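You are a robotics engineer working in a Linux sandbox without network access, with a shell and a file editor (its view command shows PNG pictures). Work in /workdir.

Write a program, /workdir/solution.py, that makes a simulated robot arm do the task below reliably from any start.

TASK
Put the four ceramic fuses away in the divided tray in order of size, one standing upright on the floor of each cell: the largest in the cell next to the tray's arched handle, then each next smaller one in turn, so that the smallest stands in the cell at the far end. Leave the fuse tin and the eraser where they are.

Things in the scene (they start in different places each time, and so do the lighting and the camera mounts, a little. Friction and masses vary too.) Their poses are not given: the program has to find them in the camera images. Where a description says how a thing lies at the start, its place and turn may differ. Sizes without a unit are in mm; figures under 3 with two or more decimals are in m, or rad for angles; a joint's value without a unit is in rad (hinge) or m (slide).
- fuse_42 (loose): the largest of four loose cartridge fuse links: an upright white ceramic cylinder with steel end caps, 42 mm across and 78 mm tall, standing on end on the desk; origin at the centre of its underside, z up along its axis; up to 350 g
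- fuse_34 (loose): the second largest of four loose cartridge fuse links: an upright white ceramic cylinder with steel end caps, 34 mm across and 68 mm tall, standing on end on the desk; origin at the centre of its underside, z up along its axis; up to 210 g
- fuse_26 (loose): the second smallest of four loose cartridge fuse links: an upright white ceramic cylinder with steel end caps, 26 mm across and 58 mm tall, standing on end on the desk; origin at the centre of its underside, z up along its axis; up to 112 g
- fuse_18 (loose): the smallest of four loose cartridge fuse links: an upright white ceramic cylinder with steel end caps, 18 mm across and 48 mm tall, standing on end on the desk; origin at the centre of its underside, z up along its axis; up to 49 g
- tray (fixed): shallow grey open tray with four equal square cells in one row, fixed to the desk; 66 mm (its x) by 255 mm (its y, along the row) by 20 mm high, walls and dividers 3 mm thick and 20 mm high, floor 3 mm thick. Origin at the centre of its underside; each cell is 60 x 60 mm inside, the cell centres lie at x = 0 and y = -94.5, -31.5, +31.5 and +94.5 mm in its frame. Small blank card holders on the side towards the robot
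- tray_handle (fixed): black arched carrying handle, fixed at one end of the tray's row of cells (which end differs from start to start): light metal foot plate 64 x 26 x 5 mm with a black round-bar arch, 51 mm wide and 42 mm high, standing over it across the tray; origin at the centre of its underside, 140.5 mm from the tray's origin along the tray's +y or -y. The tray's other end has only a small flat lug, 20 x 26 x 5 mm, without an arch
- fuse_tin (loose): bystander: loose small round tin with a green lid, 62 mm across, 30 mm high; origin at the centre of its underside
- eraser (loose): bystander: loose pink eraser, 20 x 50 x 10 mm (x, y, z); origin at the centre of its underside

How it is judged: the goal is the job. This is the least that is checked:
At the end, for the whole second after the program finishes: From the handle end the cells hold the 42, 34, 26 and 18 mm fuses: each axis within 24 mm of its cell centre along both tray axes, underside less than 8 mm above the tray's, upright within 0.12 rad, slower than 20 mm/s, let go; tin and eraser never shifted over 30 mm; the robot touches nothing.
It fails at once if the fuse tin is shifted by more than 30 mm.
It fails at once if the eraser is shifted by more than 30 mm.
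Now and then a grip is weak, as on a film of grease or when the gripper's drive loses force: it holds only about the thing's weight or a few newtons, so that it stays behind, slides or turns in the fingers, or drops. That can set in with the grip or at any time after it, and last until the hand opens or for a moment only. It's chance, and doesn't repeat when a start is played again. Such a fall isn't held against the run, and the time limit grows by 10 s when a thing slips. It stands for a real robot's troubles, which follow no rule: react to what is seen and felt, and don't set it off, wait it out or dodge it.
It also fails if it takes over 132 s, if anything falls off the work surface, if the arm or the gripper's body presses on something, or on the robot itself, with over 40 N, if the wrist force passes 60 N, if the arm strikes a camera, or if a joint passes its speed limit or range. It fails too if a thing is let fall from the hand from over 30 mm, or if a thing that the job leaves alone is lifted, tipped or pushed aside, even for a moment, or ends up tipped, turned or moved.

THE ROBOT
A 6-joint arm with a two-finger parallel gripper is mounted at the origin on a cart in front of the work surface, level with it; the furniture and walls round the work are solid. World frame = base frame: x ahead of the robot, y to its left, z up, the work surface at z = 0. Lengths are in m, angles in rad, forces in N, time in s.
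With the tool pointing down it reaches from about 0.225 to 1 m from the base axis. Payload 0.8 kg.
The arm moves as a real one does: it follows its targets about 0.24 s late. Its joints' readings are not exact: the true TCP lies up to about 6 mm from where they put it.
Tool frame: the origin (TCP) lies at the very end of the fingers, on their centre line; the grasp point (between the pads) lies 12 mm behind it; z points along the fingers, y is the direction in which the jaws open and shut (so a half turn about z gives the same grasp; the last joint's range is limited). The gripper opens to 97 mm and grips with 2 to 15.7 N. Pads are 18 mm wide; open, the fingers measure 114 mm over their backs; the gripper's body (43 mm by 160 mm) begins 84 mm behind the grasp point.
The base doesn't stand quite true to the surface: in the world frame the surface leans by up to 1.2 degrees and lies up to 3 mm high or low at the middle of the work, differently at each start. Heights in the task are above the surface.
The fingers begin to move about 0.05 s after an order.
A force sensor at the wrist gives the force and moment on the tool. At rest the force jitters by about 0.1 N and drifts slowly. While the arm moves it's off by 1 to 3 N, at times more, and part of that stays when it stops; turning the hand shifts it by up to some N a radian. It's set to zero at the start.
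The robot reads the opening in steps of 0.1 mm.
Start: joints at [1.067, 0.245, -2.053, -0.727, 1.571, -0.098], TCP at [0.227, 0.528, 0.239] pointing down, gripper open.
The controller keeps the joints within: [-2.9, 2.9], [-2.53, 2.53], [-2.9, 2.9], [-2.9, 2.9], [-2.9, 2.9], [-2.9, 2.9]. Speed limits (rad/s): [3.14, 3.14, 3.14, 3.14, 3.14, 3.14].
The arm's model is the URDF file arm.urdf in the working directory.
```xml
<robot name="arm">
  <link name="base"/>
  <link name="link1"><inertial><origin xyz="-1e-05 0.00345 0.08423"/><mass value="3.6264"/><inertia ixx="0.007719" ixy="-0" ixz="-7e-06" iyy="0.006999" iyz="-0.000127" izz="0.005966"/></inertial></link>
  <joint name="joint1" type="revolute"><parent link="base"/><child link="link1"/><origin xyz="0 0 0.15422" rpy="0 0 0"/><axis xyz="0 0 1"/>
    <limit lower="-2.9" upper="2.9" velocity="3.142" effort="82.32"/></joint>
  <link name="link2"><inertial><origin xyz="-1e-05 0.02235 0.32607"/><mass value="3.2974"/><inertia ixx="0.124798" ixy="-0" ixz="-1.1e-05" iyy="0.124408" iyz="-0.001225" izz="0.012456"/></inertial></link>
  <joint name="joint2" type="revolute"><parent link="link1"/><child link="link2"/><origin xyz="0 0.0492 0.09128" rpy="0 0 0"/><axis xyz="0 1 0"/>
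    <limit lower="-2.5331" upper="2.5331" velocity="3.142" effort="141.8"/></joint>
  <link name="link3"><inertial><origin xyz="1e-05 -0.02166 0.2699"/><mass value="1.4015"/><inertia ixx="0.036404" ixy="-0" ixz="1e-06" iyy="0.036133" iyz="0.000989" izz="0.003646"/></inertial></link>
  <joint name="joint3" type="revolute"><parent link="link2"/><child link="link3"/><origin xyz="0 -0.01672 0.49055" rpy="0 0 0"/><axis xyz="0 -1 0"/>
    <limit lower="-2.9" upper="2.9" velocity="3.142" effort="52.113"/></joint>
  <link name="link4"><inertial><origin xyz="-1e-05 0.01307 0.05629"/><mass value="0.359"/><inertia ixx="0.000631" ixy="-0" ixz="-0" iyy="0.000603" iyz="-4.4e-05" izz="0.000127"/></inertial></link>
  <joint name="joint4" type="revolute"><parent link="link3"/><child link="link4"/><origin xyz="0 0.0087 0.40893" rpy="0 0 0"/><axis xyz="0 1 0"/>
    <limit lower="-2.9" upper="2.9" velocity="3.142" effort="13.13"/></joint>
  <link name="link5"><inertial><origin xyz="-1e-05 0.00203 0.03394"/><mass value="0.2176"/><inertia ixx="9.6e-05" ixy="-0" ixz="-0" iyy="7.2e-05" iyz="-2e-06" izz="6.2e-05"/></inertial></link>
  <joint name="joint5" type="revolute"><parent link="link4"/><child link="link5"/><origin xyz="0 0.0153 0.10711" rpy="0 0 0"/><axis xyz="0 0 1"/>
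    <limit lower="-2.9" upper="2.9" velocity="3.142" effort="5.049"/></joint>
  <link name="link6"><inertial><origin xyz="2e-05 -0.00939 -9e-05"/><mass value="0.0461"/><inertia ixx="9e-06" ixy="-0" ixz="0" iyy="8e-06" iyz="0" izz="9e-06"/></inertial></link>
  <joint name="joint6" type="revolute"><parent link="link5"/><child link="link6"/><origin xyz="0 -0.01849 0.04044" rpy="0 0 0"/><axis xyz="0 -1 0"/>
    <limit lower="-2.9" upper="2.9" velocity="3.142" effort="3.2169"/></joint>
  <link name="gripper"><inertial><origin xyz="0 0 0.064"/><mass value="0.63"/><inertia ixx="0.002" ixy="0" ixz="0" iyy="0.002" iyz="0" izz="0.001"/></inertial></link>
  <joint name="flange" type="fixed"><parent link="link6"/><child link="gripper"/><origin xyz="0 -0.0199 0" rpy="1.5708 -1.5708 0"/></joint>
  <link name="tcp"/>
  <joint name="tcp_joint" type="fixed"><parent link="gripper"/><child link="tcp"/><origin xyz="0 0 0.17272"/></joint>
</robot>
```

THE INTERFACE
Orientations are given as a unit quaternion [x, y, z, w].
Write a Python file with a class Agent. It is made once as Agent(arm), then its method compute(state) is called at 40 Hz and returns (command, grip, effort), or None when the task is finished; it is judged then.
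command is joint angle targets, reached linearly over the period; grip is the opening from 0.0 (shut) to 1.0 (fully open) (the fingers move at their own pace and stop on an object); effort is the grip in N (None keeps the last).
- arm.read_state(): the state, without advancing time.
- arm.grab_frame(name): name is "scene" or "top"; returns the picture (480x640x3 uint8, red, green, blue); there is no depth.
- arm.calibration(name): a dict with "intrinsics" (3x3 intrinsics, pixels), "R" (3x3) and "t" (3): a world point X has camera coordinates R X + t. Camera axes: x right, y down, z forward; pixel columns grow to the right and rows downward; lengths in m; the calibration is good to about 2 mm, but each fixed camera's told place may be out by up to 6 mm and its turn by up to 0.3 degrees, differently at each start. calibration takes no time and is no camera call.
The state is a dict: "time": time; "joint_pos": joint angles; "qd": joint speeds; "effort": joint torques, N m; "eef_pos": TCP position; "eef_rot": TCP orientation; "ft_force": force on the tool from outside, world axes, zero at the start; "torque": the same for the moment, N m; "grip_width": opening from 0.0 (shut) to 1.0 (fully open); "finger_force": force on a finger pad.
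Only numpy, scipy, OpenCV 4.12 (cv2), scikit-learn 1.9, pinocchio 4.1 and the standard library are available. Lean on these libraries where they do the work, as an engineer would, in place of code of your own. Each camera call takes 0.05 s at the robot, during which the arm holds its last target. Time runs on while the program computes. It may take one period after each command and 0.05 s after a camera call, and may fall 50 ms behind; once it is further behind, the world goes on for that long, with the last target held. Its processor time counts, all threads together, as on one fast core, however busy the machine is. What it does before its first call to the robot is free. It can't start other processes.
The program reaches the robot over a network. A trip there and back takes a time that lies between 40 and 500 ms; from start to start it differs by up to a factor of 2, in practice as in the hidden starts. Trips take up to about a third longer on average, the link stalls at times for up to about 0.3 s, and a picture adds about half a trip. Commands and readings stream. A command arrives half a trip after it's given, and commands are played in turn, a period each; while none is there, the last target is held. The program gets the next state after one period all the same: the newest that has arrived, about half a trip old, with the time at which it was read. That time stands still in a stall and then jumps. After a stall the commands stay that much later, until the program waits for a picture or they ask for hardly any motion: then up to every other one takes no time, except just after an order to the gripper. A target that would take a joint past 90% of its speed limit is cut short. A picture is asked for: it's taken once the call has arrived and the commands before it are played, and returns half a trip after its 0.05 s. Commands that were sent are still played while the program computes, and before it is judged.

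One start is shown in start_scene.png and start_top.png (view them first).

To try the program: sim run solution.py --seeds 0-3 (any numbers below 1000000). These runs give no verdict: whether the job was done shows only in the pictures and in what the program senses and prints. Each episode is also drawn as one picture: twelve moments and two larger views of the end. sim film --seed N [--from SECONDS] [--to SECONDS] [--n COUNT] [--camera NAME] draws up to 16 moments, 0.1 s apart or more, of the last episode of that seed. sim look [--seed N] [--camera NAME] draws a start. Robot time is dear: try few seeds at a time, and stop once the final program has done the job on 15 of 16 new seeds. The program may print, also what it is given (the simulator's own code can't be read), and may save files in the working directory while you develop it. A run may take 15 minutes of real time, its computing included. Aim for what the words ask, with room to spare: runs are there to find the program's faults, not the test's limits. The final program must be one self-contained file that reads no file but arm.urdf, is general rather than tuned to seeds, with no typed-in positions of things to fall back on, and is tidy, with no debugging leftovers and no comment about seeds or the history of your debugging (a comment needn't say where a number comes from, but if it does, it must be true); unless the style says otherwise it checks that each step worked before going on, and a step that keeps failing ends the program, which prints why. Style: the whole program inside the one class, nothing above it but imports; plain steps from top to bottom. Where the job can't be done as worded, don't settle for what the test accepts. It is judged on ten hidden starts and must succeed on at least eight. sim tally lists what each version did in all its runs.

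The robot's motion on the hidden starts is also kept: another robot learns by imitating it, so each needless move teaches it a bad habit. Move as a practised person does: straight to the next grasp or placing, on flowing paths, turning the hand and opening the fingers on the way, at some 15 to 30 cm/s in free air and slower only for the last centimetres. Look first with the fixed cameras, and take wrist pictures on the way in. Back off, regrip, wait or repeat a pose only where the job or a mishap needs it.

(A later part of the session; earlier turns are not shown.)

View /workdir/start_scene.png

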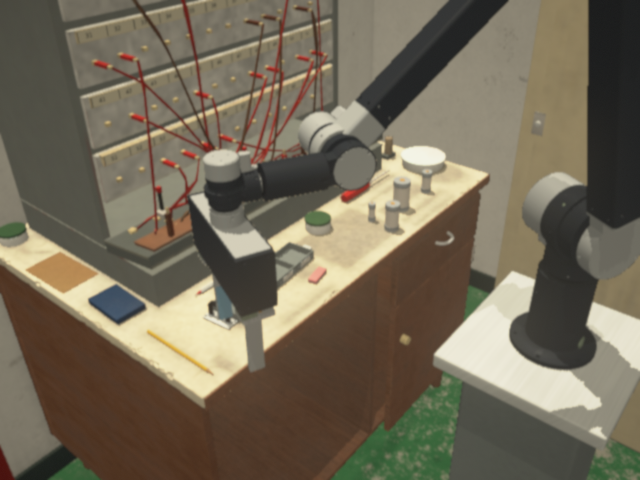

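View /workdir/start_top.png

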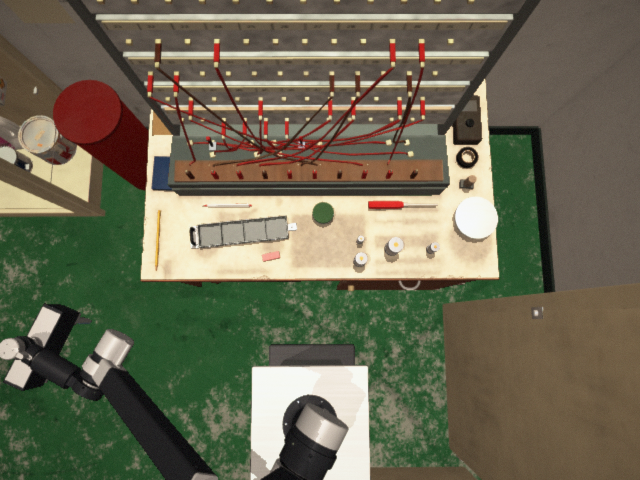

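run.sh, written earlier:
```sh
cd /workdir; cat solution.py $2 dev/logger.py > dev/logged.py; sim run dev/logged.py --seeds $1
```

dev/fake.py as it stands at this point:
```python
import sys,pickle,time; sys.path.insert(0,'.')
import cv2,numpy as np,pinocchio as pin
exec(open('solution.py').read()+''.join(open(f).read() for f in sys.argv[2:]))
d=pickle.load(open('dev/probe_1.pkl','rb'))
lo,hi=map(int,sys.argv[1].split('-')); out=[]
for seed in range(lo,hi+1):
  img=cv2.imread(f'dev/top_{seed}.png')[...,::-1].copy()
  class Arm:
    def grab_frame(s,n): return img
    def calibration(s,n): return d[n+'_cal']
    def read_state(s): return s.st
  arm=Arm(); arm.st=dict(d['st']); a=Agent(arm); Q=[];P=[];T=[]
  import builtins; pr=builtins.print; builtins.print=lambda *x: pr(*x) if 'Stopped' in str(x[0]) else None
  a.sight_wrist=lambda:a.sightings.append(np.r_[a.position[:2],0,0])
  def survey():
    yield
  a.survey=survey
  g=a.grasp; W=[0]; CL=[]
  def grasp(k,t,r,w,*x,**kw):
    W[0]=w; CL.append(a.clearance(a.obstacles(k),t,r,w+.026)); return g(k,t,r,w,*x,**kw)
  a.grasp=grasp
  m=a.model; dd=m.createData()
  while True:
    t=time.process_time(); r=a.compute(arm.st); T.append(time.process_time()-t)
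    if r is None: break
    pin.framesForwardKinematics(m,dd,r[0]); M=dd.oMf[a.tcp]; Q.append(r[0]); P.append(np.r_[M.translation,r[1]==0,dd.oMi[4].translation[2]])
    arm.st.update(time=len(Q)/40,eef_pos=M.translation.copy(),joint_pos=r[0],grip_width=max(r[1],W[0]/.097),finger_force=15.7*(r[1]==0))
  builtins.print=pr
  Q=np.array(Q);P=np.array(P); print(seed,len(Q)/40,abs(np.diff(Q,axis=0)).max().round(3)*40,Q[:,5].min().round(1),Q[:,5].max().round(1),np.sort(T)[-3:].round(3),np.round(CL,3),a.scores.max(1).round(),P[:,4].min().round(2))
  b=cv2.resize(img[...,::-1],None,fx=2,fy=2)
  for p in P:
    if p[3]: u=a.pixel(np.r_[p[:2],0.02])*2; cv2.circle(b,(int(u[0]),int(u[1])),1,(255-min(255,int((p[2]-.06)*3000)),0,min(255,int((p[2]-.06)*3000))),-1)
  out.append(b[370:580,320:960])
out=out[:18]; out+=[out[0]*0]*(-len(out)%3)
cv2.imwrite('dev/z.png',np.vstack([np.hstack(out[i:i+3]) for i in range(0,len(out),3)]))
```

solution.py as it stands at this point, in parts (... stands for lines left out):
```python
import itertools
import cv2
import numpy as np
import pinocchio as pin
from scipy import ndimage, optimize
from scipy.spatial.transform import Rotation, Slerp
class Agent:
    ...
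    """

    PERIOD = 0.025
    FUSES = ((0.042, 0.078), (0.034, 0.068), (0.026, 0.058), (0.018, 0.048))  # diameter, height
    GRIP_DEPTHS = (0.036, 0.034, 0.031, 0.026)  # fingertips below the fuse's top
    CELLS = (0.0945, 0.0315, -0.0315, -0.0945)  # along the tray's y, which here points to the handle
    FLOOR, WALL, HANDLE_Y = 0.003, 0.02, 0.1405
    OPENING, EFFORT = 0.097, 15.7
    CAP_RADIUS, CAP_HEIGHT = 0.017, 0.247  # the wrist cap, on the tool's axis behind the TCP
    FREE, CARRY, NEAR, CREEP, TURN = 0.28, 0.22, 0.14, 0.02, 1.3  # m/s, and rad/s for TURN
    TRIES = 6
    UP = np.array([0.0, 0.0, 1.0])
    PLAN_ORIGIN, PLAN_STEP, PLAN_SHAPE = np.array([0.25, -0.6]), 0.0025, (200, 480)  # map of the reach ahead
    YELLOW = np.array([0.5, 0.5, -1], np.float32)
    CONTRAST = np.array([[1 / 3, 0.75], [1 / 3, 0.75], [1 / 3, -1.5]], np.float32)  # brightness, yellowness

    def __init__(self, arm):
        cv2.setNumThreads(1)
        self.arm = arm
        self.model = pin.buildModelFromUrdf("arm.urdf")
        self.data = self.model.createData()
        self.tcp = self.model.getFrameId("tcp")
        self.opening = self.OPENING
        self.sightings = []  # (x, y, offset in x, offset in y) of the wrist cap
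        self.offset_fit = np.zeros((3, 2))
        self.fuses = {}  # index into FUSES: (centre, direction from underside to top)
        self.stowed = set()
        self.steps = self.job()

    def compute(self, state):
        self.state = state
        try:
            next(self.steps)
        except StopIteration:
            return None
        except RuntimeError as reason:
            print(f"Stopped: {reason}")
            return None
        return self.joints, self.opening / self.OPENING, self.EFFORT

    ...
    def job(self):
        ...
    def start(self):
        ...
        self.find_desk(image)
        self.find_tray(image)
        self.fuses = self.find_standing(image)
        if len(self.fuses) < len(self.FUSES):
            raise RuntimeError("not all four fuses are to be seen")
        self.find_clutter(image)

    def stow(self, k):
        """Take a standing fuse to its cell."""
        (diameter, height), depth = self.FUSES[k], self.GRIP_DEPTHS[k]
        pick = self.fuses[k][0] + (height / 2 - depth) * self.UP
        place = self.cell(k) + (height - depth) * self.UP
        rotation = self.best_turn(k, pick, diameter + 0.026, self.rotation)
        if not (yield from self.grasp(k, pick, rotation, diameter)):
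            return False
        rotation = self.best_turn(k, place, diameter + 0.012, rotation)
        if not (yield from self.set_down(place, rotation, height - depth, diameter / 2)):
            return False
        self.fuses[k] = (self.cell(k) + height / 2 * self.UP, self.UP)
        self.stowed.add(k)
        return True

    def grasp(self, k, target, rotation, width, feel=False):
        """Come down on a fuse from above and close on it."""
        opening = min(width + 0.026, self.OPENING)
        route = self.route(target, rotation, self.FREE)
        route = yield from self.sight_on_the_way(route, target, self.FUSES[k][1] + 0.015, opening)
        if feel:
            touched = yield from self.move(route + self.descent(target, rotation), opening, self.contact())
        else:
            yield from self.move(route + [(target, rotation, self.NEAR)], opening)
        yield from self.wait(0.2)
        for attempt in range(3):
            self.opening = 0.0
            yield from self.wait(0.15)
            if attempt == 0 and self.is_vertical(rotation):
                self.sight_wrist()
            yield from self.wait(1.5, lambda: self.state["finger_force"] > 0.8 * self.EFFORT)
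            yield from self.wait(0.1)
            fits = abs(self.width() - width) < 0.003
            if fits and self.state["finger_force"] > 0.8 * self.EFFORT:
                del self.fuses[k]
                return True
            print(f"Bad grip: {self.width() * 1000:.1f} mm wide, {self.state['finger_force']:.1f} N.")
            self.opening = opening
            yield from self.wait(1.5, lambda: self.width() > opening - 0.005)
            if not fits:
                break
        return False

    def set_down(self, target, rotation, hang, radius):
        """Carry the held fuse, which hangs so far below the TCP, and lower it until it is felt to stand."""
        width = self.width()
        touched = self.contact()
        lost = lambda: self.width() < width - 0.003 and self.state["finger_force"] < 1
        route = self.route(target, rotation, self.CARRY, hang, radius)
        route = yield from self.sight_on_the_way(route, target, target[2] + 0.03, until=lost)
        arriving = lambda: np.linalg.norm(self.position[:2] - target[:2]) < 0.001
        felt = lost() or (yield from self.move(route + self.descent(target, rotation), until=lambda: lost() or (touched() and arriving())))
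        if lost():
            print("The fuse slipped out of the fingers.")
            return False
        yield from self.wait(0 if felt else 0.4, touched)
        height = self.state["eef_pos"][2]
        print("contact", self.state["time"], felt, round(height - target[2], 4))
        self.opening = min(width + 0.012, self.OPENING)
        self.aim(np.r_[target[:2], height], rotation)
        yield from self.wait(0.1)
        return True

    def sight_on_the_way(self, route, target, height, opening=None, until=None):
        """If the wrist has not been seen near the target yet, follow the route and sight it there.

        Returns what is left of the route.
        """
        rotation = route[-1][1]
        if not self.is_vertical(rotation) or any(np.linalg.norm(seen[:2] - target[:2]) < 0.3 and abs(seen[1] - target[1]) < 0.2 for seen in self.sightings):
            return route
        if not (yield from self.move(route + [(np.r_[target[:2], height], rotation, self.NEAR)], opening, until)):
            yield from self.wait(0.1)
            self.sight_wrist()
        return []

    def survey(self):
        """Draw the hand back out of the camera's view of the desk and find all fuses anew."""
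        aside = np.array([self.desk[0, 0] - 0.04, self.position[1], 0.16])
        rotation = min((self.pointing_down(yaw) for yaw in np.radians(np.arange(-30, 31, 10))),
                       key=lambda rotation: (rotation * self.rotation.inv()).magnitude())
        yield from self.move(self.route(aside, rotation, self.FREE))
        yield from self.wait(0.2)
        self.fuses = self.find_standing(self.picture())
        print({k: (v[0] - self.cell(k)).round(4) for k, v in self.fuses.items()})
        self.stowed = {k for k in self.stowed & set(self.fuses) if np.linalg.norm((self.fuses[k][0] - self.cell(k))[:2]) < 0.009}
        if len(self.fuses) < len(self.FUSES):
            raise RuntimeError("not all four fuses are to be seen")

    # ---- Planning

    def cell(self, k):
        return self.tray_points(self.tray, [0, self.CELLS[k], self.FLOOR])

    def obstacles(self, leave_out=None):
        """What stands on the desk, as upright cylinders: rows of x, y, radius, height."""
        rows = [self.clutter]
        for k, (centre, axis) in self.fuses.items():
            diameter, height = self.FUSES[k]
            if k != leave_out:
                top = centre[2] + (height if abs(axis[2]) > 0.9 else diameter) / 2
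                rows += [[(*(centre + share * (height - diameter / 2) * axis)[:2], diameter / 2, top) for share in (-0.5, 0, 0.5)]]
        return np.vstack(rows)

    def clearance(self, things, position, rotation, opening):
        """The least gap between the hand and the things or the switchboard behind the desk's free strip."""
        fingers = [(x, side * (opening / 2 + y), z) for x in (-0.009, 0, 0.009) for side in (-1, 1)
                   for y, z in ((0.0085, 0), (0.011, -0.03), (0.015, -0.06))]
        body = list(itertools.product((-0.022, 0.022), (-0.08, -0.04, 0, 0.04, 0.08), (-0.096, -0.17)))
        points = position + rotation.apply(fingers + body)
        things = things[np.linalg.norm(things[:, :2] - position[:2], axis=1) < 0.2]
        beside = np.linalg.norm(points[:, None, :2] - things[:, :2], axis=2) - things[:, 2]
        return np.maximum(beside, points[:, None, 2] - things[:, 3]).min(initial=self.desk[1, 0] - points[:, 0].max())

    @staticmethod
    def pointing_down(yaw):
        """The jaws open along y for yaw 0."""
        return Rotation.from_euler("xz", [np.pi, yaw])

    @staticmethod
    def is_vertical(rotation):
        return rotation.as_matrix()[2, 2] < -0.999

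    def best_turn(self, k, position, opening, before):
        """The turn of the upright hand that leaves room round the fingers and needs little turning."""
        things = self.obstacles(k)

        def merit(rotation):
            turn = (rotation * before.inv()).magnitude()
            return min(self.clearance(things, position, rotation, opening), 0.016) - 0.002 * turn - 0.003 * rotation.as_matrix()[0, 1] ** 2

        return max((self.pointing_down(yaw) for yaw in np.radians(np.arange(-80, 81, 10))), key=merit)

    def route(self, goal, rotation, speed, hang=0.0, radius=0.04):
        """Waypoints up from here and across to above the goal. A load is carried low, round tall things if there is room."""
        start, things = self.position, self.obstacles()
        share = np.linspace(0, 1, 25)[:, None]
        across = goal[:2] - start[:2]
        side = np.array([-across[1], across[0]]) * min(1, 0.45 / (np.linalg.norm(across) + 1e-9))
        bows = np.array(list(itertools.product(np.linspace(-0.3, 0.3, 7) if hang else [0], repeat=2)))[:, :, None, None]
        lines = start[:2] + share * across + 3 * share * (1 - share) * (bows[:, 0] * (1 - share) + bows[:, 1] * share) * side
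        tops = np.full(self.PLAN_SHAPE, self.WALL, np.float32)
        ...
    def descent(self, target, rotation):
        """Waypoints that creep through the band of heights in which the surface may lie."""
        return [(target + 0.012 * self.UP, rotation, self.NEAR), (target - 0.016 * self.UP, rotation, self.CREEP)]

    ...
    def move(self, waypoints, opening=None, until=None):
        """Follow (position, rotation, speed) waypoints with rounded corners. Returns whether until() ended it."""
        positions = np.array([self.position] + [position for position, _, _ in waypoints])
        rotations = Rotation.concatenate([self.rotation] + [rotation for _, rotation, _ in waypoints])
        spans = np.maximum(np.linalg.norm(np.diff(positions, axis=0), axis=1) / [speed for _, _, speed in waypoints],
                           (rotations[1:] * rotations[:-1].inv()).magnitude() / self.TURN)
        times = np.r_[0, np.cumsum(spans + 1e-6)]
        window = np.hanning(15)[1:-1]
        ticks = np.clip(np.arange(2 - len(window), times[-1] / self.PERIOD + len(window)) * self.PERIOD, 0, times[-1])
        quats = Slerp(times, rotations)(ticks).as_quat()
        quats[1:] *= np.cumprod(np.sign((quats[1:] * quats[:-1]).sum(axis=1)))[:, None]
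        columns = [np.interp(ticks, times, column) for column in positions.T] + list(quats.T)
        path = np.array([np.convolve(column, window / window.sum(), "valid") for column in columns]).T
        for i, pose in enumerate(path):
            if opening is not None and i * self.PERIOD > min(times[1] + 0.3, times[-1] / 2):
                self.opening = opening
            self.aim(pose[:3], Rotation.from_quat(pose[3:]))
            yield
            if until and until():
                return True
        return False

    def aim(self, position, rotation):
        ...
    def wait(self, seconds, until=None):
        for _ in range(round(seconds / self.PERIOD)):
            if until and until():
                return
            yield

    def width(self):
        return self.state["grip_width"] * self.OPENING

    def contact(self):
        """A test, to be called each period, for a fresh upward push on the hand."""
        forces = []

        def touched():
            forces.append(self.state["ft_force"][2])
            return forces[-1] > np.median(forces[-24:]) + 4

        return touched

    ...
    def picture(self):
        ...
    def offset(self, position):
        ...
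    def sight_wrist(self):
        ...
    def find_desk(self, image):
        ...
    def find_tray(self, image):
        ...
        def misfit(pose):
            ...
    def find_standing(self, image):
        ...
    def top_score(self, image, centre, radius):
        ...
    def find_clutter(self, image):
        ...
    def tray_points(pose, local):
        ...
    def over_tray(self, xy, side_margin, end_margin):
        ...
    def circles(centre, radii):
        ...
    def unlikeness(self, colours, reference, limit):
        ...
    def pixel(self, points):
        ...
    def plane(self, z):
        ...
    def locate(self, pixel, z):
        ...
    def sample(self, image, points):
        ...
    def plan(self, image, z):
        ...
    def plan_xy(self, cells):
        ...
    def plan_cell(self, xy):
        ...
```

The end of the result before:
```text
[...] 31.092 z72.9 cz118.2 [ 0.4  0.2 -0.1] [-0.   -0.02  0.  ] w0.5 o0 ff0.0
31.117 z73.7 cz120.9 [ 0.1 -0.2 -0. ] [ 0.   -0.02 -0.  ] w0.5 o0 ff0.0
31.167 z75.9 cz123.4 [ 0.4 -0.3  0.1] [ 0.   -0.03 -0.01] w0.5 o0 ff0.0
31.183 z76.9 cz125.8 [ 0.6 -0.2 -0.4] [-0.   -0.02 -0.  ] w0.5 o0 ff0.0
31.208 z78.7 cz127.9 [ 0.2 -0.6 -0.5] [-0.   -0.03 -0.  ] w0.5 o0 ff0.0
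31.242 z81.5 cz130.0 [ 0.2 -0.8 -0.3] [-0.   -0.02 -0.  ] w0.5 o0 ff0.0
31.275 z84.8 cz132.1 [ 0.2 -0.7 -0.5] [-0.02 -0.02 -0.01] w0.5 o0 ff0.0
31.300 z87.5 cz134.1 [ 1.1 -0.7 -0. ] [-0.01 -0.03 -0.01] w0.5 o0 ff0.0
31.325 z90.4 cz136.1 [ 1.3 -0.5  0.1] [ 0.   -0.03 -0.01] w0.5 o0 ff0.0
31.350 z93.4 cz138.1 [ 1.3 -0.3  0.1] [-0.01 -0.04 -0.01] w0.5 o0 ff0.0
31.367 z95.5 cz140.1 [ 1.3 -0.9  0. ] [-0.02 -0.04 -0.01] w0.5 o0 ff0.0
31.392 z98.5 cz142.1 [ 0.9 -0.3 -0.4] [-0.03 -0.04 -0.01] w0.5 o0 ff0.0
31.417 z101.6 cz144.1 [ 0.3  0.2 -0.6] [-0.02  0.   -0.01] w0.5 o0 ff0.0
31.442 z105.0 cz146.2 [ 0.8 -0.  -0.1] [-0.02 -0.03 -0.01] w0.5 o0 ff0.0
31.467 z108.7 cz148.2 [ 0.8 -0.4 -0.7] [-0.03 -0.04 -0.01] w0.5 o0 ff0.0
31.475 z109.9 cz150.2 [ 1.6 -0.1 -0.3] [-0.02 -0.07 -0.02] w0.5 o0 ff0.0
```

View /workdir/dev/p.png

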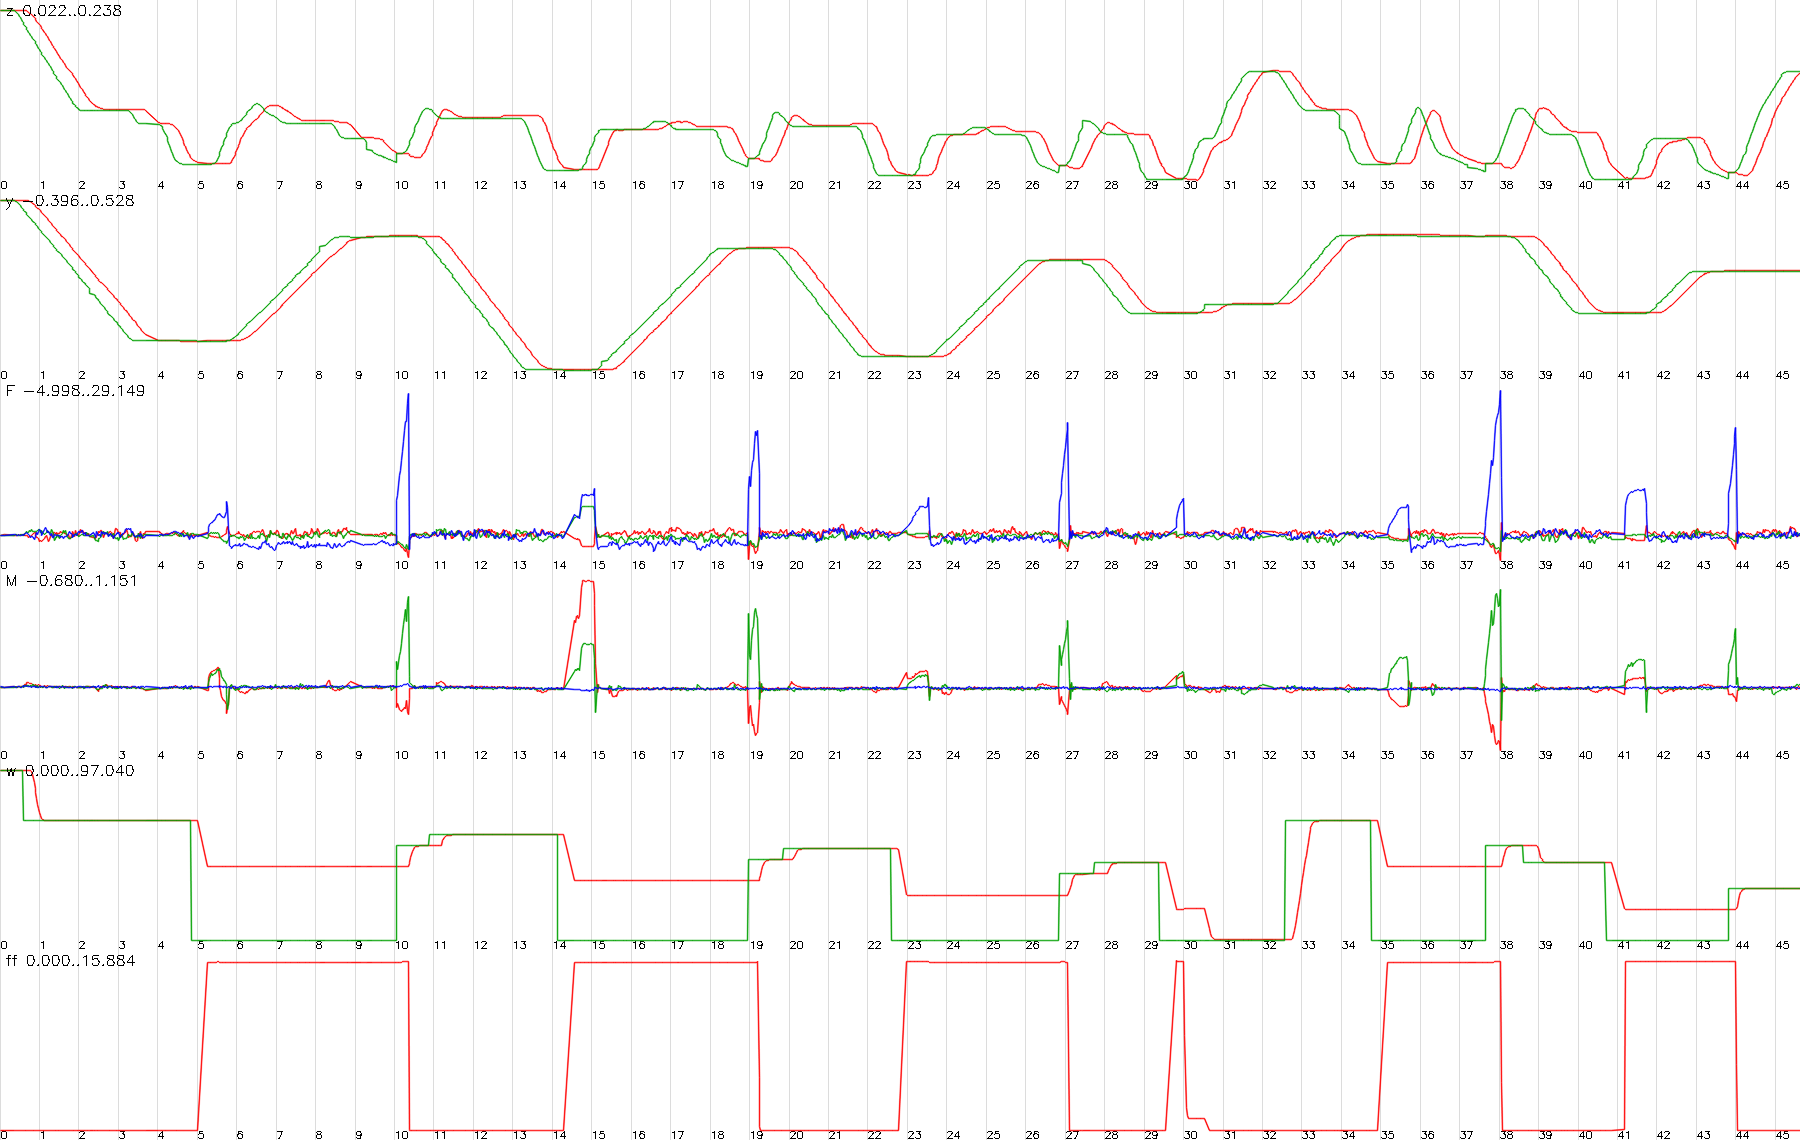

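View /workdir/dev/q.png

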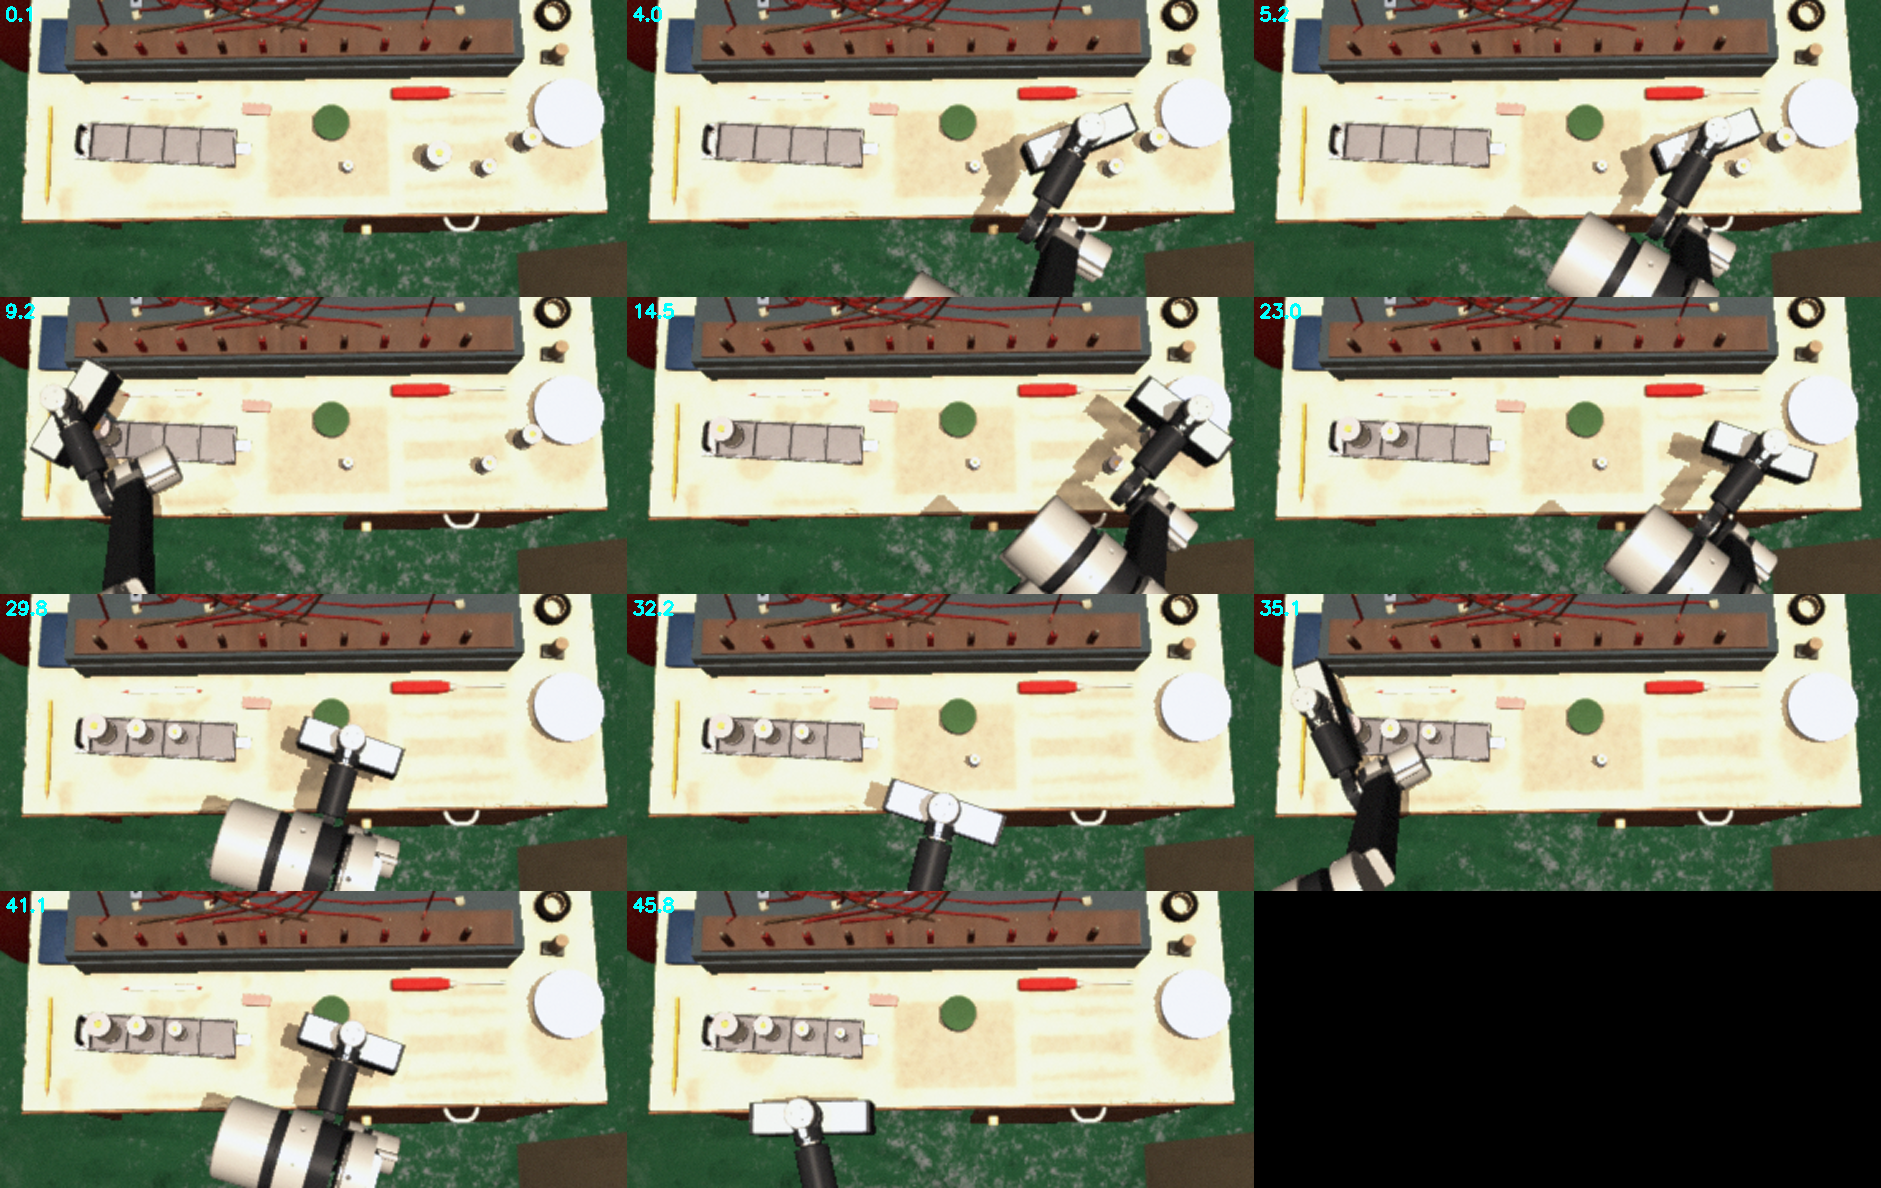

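```bash
cd /workdir; python - <<'E'
s=open('solution.py').read()
i=s.index('    def stow(self, k):'); j=s.index('    def survey(self):')
s=s[:i]+'''    def stow(self, k):
        """Take an upright fuse to its cell."""
        (diameter, height), depth = self.FUSES[k], self.GRIP_DEPTHS[k]
        pick = self.fuses[k][0] + (height / 2 - depth) * self.UP
        place = self.cell(k) + (height - depth) * self.UP
        pick_turn = self.best_turn(k, pick, diameter + self.WIDE, self.rotation)
        place_turn = self.best_turn(k, place, diameter + self.NARROW, pick_turn)
        yield from self.reach(k, pick, pick_turn, diameter)
        if not (yield from self.transfer(k, diameter, place, place_turn, height - depth, diameter / 2)):
            return False
        self.fuses[k] = (self.cell(k) + height / 2 * self.UP, self.UP)
        self.stowed.add(k)
        return True

    def reorient(self, k):
        """Bring a fallen fuse a step nearer to upright, on a free part of the desk.

        A hand that leans 45 degrees one way to grasp and the other way to let go turns it by a quarter.
        A fuse that lies where there is no room for this is first laid along the desk.
        """
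        (diameter, height), (centre, axis) = self.FUSES[k], self.fuses[k]
        things, quarter = self.obstacles(k), np.pi / 2
        if axis[2] < -0.9:
            ways = [(self.hand(quarter, lean), self.hand(quarter, -lean), diameter, 0) for lean in (-quarter / 2, quarter / 2)]
        else:
            yaw = np.arctan(axis[1] / (axis[0] or 1e-9))
            along, crosswise = np.copysign(quarter, yaw), yaw - np.copysign(quarter, yaw)
            ways = [(self.hand(yaw, lean), self.hand(along, lean), diameter, 0) for lean in (0, 0.3) if abs(yaw) < 1 or not lean]
            ways += [(self.hand(crosswise, lean), self.hand(0, lean), height, -0.004) for lean in (0, 0.3)]
            if abs(yaw) > 1 and not self.over_tray(centre[:2], 0.02, 0.03):
                lean = -np.copysign(quarter / 2, axis[0] * np.cos(yaw) + axis[1] * np.sin(yaw))
                ways.append((self.hand(yaw, lean), self.hand(along, -lean), diameter, 0.008))

        def merit(way):
            pick_turn, place_turn, width, preference = way
            return min(self.clearance(things, self.grip_position(k, pick_turn, place_turn), pick_turn, width + self.WIDE), 0.012) + preference

        pick_turn, place_turn, width, _ = max(ways, key=merit)
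        pick, turn = self.grip_position(k, pick_turn, place_turn), place_turn * pick_turn.inv()
        if self.clearance(things[:0], pick, pick_turn, width + self.WIDE) < 0.004:
            raise RuntimeError(f"the {diameter * 1000:.0f} mm fuse lies too near the switchboard to be grasped")
        new_axis = turn.apply(axis)
        new_centre = np.r_[self.free_spot(things, centre), self.half_extent(k, new_axis)]
        yield from self.reach(k, pick, pick_turn, width)
        if (yield from self.transfer(k, width, new_centre + turn.apply(pick - centre), place_turn, height / 2, height / 2)):
            self.fuses[k] = (new_centre, new_axis)

    def reach(self, k, target, rotation, width):
        """Bring the open fingers down round a fuse. For one that lies, feel for what it lies on."""
        centre, axis = self.fuses[k]
        opening = min(width + self.WIDE, self.OPENING)
        route = self.route(target, rotation, self.FREE)
        route = yield from self.sight_on_the_way(route, target, centre[2] + self.half_extent(k, axis) + 0.015, opening)
        if abs(axis[2]) > 0.9:
            yield from self.move(route + [(target, rotation, self.NEAR)], opening)
        else:
            gap = target[2] - self.tip_drop(rotation) - (centre[2] - self.FUSES[k][0] / 2)
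            if (yield from self.move(route + self.descent(target - gap * self.UP, rotation), opening, self.contact(target))):
                self.aim(np.r_[target[:2], self.state["eef_pos"][2]], rotation)
            yield from self.move([(self.position + gap * self.UP, rotation, self.NEAR)])
        yield from self.wait(0.25)

    def transfer(self, k, width, target, rotation, hang, radius):
        """Close on the fuse between the fingers and set it down at the target. Returns whether that worked.

        The fuse hangs at most `hang` below the TCP and `radius` beside it.
        """
        start = (self.position, self.rotation, self.NEAR / 2)
        lost = lambda: self.width() < width - 0.003 and self.state["finger_force"] < 1
        weak = lambda: self.state["finger_force"] < 0.7 * self.EFFORT
        weak_at_start = lambda: weak() and np.linalg.norm((self.position - start[0])[:2]) < 0.005
        trouble = lambda: lost() or (self.effort == self.EFFORT and weak_at_start())
        del self.fuses[k]
        for _ in range(3):
            if not (yield from self.close(width)):
                return False
            route = self.route(target, rotation, self.CARRY, hang, radius)
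            route = yield from self.sight_on_the_way(route, target, target[2] + 0.03, until=trouble)
            felt = not trouble() and (yield from self.lower(k, route, target, rotation, trouble))
            if not trouble():
                yield from self.release(width + self.NARROW)
                return felt
            yield from self.wait(0.5, lost)
            if lost():
                print("The fuse slipped out of the fingers.")
                return False
            print("The grip is weak: putting the fuse back to grip it anew.")
            yield from self.move([start])
            yield from self.wait(0.25)
            self.opening = min(width + self.NARROW, self.OPENING)
            yield from self.wait(0.25)
            yield from self.wait(1.0, lambda: self.width() > width + 0.005)
        return False

    def close(self, width):
        """Close the fingers. Returns whether they met something of this width, and opens them again if not."""
        opening, self.opening, self.effort = self.opening, 0.0, self.EFFORT
        yield from self.wait(0.15)
        if self.is_vertical(self.rotation):
            self.sight_wrist()
        yield from self.wait(1.5, lambda: self.state["finger_force"] > 0.7 * self.EFFORT)
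        yield from self.wait(0.3, lambda: abs(self.width() - width) < 0.001)
        if abs(self.width() - width) < 0.003:
            return True
        print(f"The fingers closed to {self.width() * 1000:.1f} mm, not {width * 1000:.0f} mm.")
        self.opening = opening
        yield from self.wait(1.5, lambda: self.width() > opening - 0.005)
        return False

    def lower(self, k, route, target, rotation, trouble):
        """Finish the route and lower the fuse, in a grip eased to let it settle. Returns whether it was felt to land."""
        touched = self.contact(target)

        def done():
            if np.linalg.norm(self.position - target) < 0.012:
                self.effort = self.SETTLING_EFFORTS[k]
            return touched() or trouble()

        return (yield from self.move(route + self.descent(target, rotation), until=done)) or (yield from self.wait(0.5, done))

    def release(self, opening):
        print("contact", self.state["time"], round(self.state["eef_pos"][2], 4))
        self.opening, self.effort = min(opening, self.OPENING), self.EFFORT
        self.aim(np.r_[self.position[:2], self.state["eef_pos"][2]], self.rotation)
        yield from self.wait(0.1)

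    def sight_on_the_way(self, route, target, height, opening=None, until=None):
        """If the wrist has not been seen near the target yet, go there and sight it. Returns what is left of the route."""
        rotation = route[-1][1]
        if not self.is_vertical(rotation) or any(abs(seen[1] - target[1]) < 0.25 for seen in self.sightings):
            return route
        if not (yield from self.move(route + [(np.r_[target[:2], height], rotation, self.NEAR)], opening, until)):
            yield from self.wait(0.1)
            self.sight_wrist()
        return []

'''+s[j:]
s=s.replace('''    OPENING, EFFORT = 0.097, 15.7
''','''    OPENING, EFFORT = 0.097, 15.7
    SETTLING_EFFORTS = (6.0, 4.0, 3.0, 3.0)
    WIDE, NARROW = 0.026, 0.012  # opening beyond the fuse's width, to grasp and to let go
''').replace("self.opening = self.OPENING\n","self.opening, self.effort = self.OPENING, self.EFFORT\n",1).replace("self.opening / self.OPENING, self.EFFORT","self.opening / self.OPENING, self.effort")
s=s.replace('''    def pointing_down(yaw):
        """The jaws open along y for yaw 0."""
        return Rotation.from_euler("xz", [np.pi, yaw])
''','''    def hand(yaw, lean=0.0):
        """The hand pointing down, its jaws along y for yaw 0, leaning about the jaws' axis."""
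        return Rotation.from_euler("yxz", [lean, np.pi, yaw])

    @staticmethod
    def tip_drop(rotation):
        """How far the fingertips' lowest corner lies below the TCP."""
        return 0.009 * abs(rotation.as_matrix()[2, 0])

    def half_extent(self, k, axis):
        """The height of a fuse's centre above what it rests on."""
        return self.FUSES[k][int(abs(axis[2]) > 0.9)] / 2

    def grip_position(self, k, pick_turn, place_turn):
        """The TCP for a grasp at a fuse's centre, shifted to keep the fingertips off the desk before and after."""
        centre, axis = self.fuses[k]
        position = centre + pick_turn.apply([0, 0, 0.012])
        for rotation in (pick_turn, place_turn):
            up = (pick_turn * rotation.inv()).apply(self.UP)
            gap = (position - centre) @ up + self.half_extent(k, [0, 0, axis @ up]) - self.tip_drop(rotation)
            position = position + max((0.015 if abs(axis @ up) > 0.9 else 0.003) - gap, 0) * up
        return position

    def free_spot(self, things, near):
        """A place on the desk, not far off, with room to lean the hand either way."""
        (front, right), (back, left) = self.desk

        def merit(xy):
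            room = min(self.clearance(things, np.r_[xy, 0.01], self.hand(np.pi / 2, lean), 0.07) for lean in (-0.8, 0.8))
            beside = (np.linalg.norm(things[:, :2] - xy, axis=1) - things[:, 2]).min() - 0.04
            return min(room, beside, 0.025) - 0.03 * np.linalg.norm(xy - near[:2])

        return max(np.mgrid[front + 0.07:back - 0.1:0.02, right + 0.15:left - 0.15:0.025].reshape(2, -1).T, key=merit)
''').replace("self.pointing_down","self.hand")
s=s.replace('''                top = centre[2] + (height if abs(axis[2]) > 0.9 else diameter) / 2
''','''                top = centre[2] + self.half_extent(k, axis)
''')
s=s.replace("target + 0.012 * self.UP, rotation, self.NEAR","target + 0.014 * self.UP, rotation, self.NEAR")
s=s.replace('''            if until and until():
                return
            yield
''','''            if until and until():
                return True
            yield
        return False
''')
s=s.replace('''    def contact(self):
        """A test, to be called each period, for a fresh upward push on the hand."""''','''    def contact(self, target):
        """A test, to be called each period, for a fresh upward push on the hand as it comes down on the target."""''')
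s=s.replace("            return forces[-1] > np.median(forces[-24:]) + 4\n","""            coming_down = np.linalg.norm((self.position - target)[:2]) < 0.005 and self.state["eef_pos"][2] < target[2] + 0.035
            return coming_down and forces[-1] > np.median(forces[-32:]) + 3
""")
s=s.replace("< 0.009}","< 0.014}")
open('solution.py','w').write(s)
E
cat > dev/exp1.py <<'E'

_A0 = Agent
class Agent(_A0):
    def look(s):
        keep=dict(s.fuses)
        try: yield from s.survey()
        except RuntimeError: pass
        s.fuses=keep
        if hasattr(s,'_pics'): s._pics.append((dict(s.state,scene=1,truth=dict(keep)),s.arm.grab_frame('scene')))
    def job(s):
        s.start()
        for k in (0,3,1,2):
            s.fuses[k]=(s.fuses[k][0],-s.UP)
            yield from s.reorient(k)
            if k not in s.fuses: print('lost',k); yield from s.look(); continue
            print(k,s.fuses[k])
            yield from s.look()
            if k in (0,3):
                yield from s.reorient(k)
                print(k,s.fuses.get(k))
                yield from s.look()
E
OMP_NUM_THREADS=1 python dev/fake.py 0-3;OMP_NUM_THREADS=1 python dev/fake.py 0-11 dev/exp1.py
```

```text
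Traceback (most recent call last):
  File "/workdir/dev/fake.py", line 18, in <module>
    g=a.grasp; W=[0]; CL=[]
AttributeError: 'Agent' object has no attribute 'grasp'
Traceback (most recent call last):
  File "/workdir/dev/fake.py", line 18, in <module>
    g=a.grasp; W=[0]; CL=[]
AttributeError: 'Agent' object has no attribute 'grasp'
```

```bash
cd /workdir; python - <<'E'
s=open('dev/fake.py').read()
s=s.replace("g=a.grasp","g=a.reach").replace("a.grasp=grasp","a.reach=grasp").replace("finger_force=15.7*(r[1]==0))","finger_force=r[2]*(r[1]==0),eef_rot=pin.Quaternion(M.rotation).coeffs())")
s=s.replace("  def survey():\n    yield\n","  def survey():\n    yield from a.move(a.route(np.array([.35,a.position[1],.16]),a.hand(0),.28))\n")
s=s.replace("  a.survey=survey\n","  a.survey=survey\n  lw=a.lower\n  def lower(*x):\n    yield from lw(*x)\n    return True\n  a.lower=lower\n")
open('dev/fake.py','w').write(s)
E
OMP_NUM_THREADS=1 python dev/fake.py 0-3;OMP_NUM_THREADS=1 python dev/fake.py 0-11 dev/exp1.py
```

```text
0 37.025 0.68 -1.1 0.6 [0.033 0.033 0.283] [0.059 0.067 0.033 0.075] [57. 60. 58. 55.] 0.22
1 39.525 1.4000000000000001 -0.6 1.1 [0.031 0.033 0.221] [0.038 0.032 0.021 0.088] [56. 55. 55. 48.] 0.22
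2 38.25 0.72 -1.5 0.7 [0.031 0.032 0.243] [0.018 0.045 0.019 0.058] [52. 54. 53. 49.] 0.22
3 37.15 1.08 -0.6 1.1 [0.031 0.033 0.228] [0.018 0.047 0.041 0.052] [56. 54. 57. 58.] 0.22
0 63.05 1.7999999999999998 -2.6 -0.1 [0.127 0.149 0.299] [0.025 0.023 0.016 0.019 0.033 0.018] [57. 60. 58. 55.] 0.08
1 63.025 1.7999999999999998 -2.6 0.0 [0.103 0.105 0.311] [0.037 0.033 0.016 0.028 0.033 0.02 ] [56. 55. 55. 48.] 0.11
2 64.15 1.7999999999999998 -2.6 -0.1 [0.099 0.1   0.318] [0.03  0.036 0.027 0.008 0.013 0.014] [52. 54. 53. 49.] 0.09
3 65.25 1.6800000000000002 -2.6 -0.1 [0.102 0.103 0.295] [0.012 0.007 0.028 0.021 0.02  0.008] [56. 54. 57. 58.] 0.08
4 63.375 1.92 -2.6 0.0 [0.097 0.097 0.36 ] [0.022 0.019 0.023 0.017 0.016 0.034] [63. 56. 51. 43.] 0.11
5 64.025 1.7999999999999998 -2.6 -0.0 [0.096 0.098 0.394] [0.049 0.034 0.017 0.032 0.01  0.017] [53. 51. 55. 62.] 0.08
Stopped: the 42 mm fuse lies too near the switchboard to be grasped
Traceback (most recent call last):
  File "/workdir/dev/fake.py", line 34, in <module>
    Q=np.array(Q);P=np.array(P); print(seed,len(Q)/40,abs(np.diff(Q,axis=0)).max().round(3)*40,Q[:,5].min().round(1),Q[:,5].max().round(1),np.sort(T)[-3:].round(3),np.round(CL,3),a.scores.max(1).round(),P[:,4].min().round(2))
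                                                      ~~~~~~~~~~~~~~~~~~~~~~~~~~^^
ValueError: zero-size array to reduction operation maximum which has no identity
```

```bash
cd /workdir; python - <<'E'
s=open('solution.py').read()
s=s.replace('''        things, quarter = self.obstacles(k), np.pi / 2
        if axis[2] < -0.9:
            ways = [(self.hand(quarter, lean), self.hand(quarter, -lean), diameter, 0) for lean in (-quarter / 2, quarter / 2)]
        else:
            yaw = np.arctan(axis[1] / (axis[0] or 1e-9))
''','''        things, quarter, bearing = self.obstacles(k), np.pi / 2, np.arctan2(centre[1], centre[0])
        if axis[2] < -0.9:
            along = np.copysign(quarter, bearing)
            ways = [(self.hand(along, lean), self.hand(along, -lean), diameter, 0) for lean in (-quarter / 2, quarter / 2)]
        else:
            yaw = bearing + (np.arctan2(axis[1], axis[0]) - bearing + quarter) % np.pi - quarter
''').replace("if abs(yaw) > 1 and not","if abs(axis[1]) > 0.85 and not")
s=s.replace('''        points = position + rotation.apply(fingers + body)
        things = things[np.linalg.norm(things[:, :2] - position[:2], axis=1) < 0.2]
''','''        tool, outward = rotation.apply(self.UP), np.r_[position[:2], 0] / np.linalg.norm(position[:2])
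        link = outward - (outward @ tool) / tool[2] * self.UP
        wrist = [-0.211 * tool - back * link / np.linalg.norm(link) + side * np.cross(self.UP, outward) - 0.045 * self.UP
                 for back in (0.07, 0.15) for side in (-0.08, -0.04, 0, 0.04)]
        points = position + np.r_[rotation.apply(fingers + body), wrist]
        things = things[np.linalg.norm(things[:, :2] - position[:2], axis=1) < 0.25]
''')
s=s.replace("The least gap between the hand and","The least gap from the hand and wrist to")
open('solution.py','w').write(s)
E
OMP_NUM_THREADS=1 python dev/fake.py 0-5 dev/exp1.py; bash dev/run.sh 0-1 dev/exp1.py
```

```text
0 63.0 1.6800000000000002 -0.9 1.6 [0.397 0.417 0.816] [0.034 0.019 0.016 0.019 0.034 0.018] [57. 60. 58. 55.] 0.08
1 62.975 1.6800000000000002 -1.9 1.9 [0.412 0.442 0.615] [0.015 0.035 0.016 0.028 0.048 0.02 ] [56. 55. 55. 48.] 0.11
2 64.075 1.6800000000000002 -0.9 1.6 [0.38  0.383 0.612] [0.024 0.017 0.027 0.008 0.013 0.013] [52. 54. 53. 49.] 0.09
3 65.25 1.6800000000000002 -0.9 1.6 [0.388 0.391 0.582] [0.015 0.019 0.016 0.029 0.02  0.008] [56. 54. 57. 58.] 0.08
4 63.425 1.6800000000000002 -2.0 1.6 [0.386 0.404 0.643] [0.022 0.034 0.023 0.017 0.016 0.044] [63. 56. 51. 43.] 0.08
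5 63.925 1.6800000000000002 -2.0 1.9 [0.381 0.402 0.604] [0.025 0.03  0.013 0.032 0.01  0.017] [53. 51. 55. 62.] 0.08
seed 0: ran (57.4 s, 0.89 s of it while the program computed)
  peaks (forces smoothed over 0.04 s; joint_speed as a share of its limit): {'wrist_N': 42.23, 'joint_speed': 0.46}
  printed:
    contact 7.4417 0.0216
    0 (array([ 0.4825, -0.1875,  0.021 ]), array([ 3.14018492e-16, -1.00000000e+00,  0.00000000e+00]))
    {1: array([-0.0501, -0.2192,  0.031 ]), 2: array([-0.0076, -0.5192,  0.026 ]), 3: array([-0.056 , -0.6149,  0.021 ])}
    contact 17.075 0.0364
    0 (array([ 0.4825, -0.1875,  0.039 ]), array([1.57009246e-16, 9.86076132e-32, 1.00000000e+00]))
    {1: array([-0.0501, -0.2192,  0.031 ]), 2: array([-0.0076, -0.5192,  0.026 ]), 3: array([-0.056, -0.615,  0.021])}
    contact 25.975 0.0134
    3 (array([ 0.4825, -0.3625,  0.009 ]), array([ 3.14018492e-16, -1.00000000e+00,  0.00000000e+00]))
    {1: array([-0.0501, -0.2192,  0.031 ]), 2: array([-0.0099, -0.5191,  0.026 ])}
    contact 36.1917 0.0225
    3 (array([ 0.4825, -0.3625,  0.024 ]), array([1.57009246e-16, 9.86076132e-32, 1.00000000e+00]))
    {1: array([-0.0501, -0.2192,  0.031 ]), 2: array([-0.008 , -0.5191,  0.026 ])}
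    contact 44.75 0.0181
    1 (array([ 0.4625, -0.0625,  0.017 ]), array([ 3.14018492e-16, -1.00000000e+00,  0.00000000e+00]))
    {2: array([-0.008, -0.519,  0.026])}
    contact 53.4083 0.0167
    2 (array([ 0.5025, -0.3125,  0.013 ]), array([ 3.14018492e-16, -1.00000000e+00,  0.00000000e+00]))
    {}
    saved /workdir/dev/log_21596.pkl
seed 1: stopped at 40.03 s: the force at the wrist passed 60 N (40.03 s, 0.61 s of it while the program computed)
  peaks (forces smoothed over 0.04 s; joint_speed as a share of its limit): {'wrist_N': 60.31, 'joint_speed': 0.74}
  printed:
    contact 7.7167 0.0123
    0 (array([ 0.475, -0.08 ,  0.021]), array([ 3.14018492e-16, -1.00000000e+00,  0.00000000e+00]))
    {1: array([-0.004 , -0.4204,  0.031 ]), 2: array([ 0.0265, -0.6541,  0.026 ]), 3: array([ 0.0038, -0.6276,  0.021 ])}
    contact 17.5 0.0359
    0 (array([ 0.475, -0.08 ,  0.039]), array([1.57009246e-16, 9.86076132e-32, 1.00000000e+00]))
    {1: array([-0.0041, -0.4204,  0.031 ]), 2: array([ 0.0265, -0.6541,  0.026 ]), 3: array([ 0.0037, -0.6277,  0.021 ])}
    contact 25.225 0.026
    3 (array([ 0.455, -0.28 ,  0.009]), array([ 3.14018492e-16, -1.00000000e+00,  0.00000000e+00]))
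    {1: array([ 0.0046, -0.4174,  0.031 ]), 2: array([ 0.0265, -0.6542,  0.026 ])}
    contact 34.7917 0.0254
    3 (array([ 0.455, -0.28 ,  0.024]), array([1.57009246e-16, 9.86076132e-32, 1.00000000e+00]))
    {1: array([ 0.0111, -0.4168,  0.031 ]), 2: array([ 0.0265, -0.6541,  0.026 ])}
seed 0 drawn, picture: /workdir/pics/film_16_0.png
seed 1 drawn, picture: /workdir/pics/film_16_1.png
2 run
```

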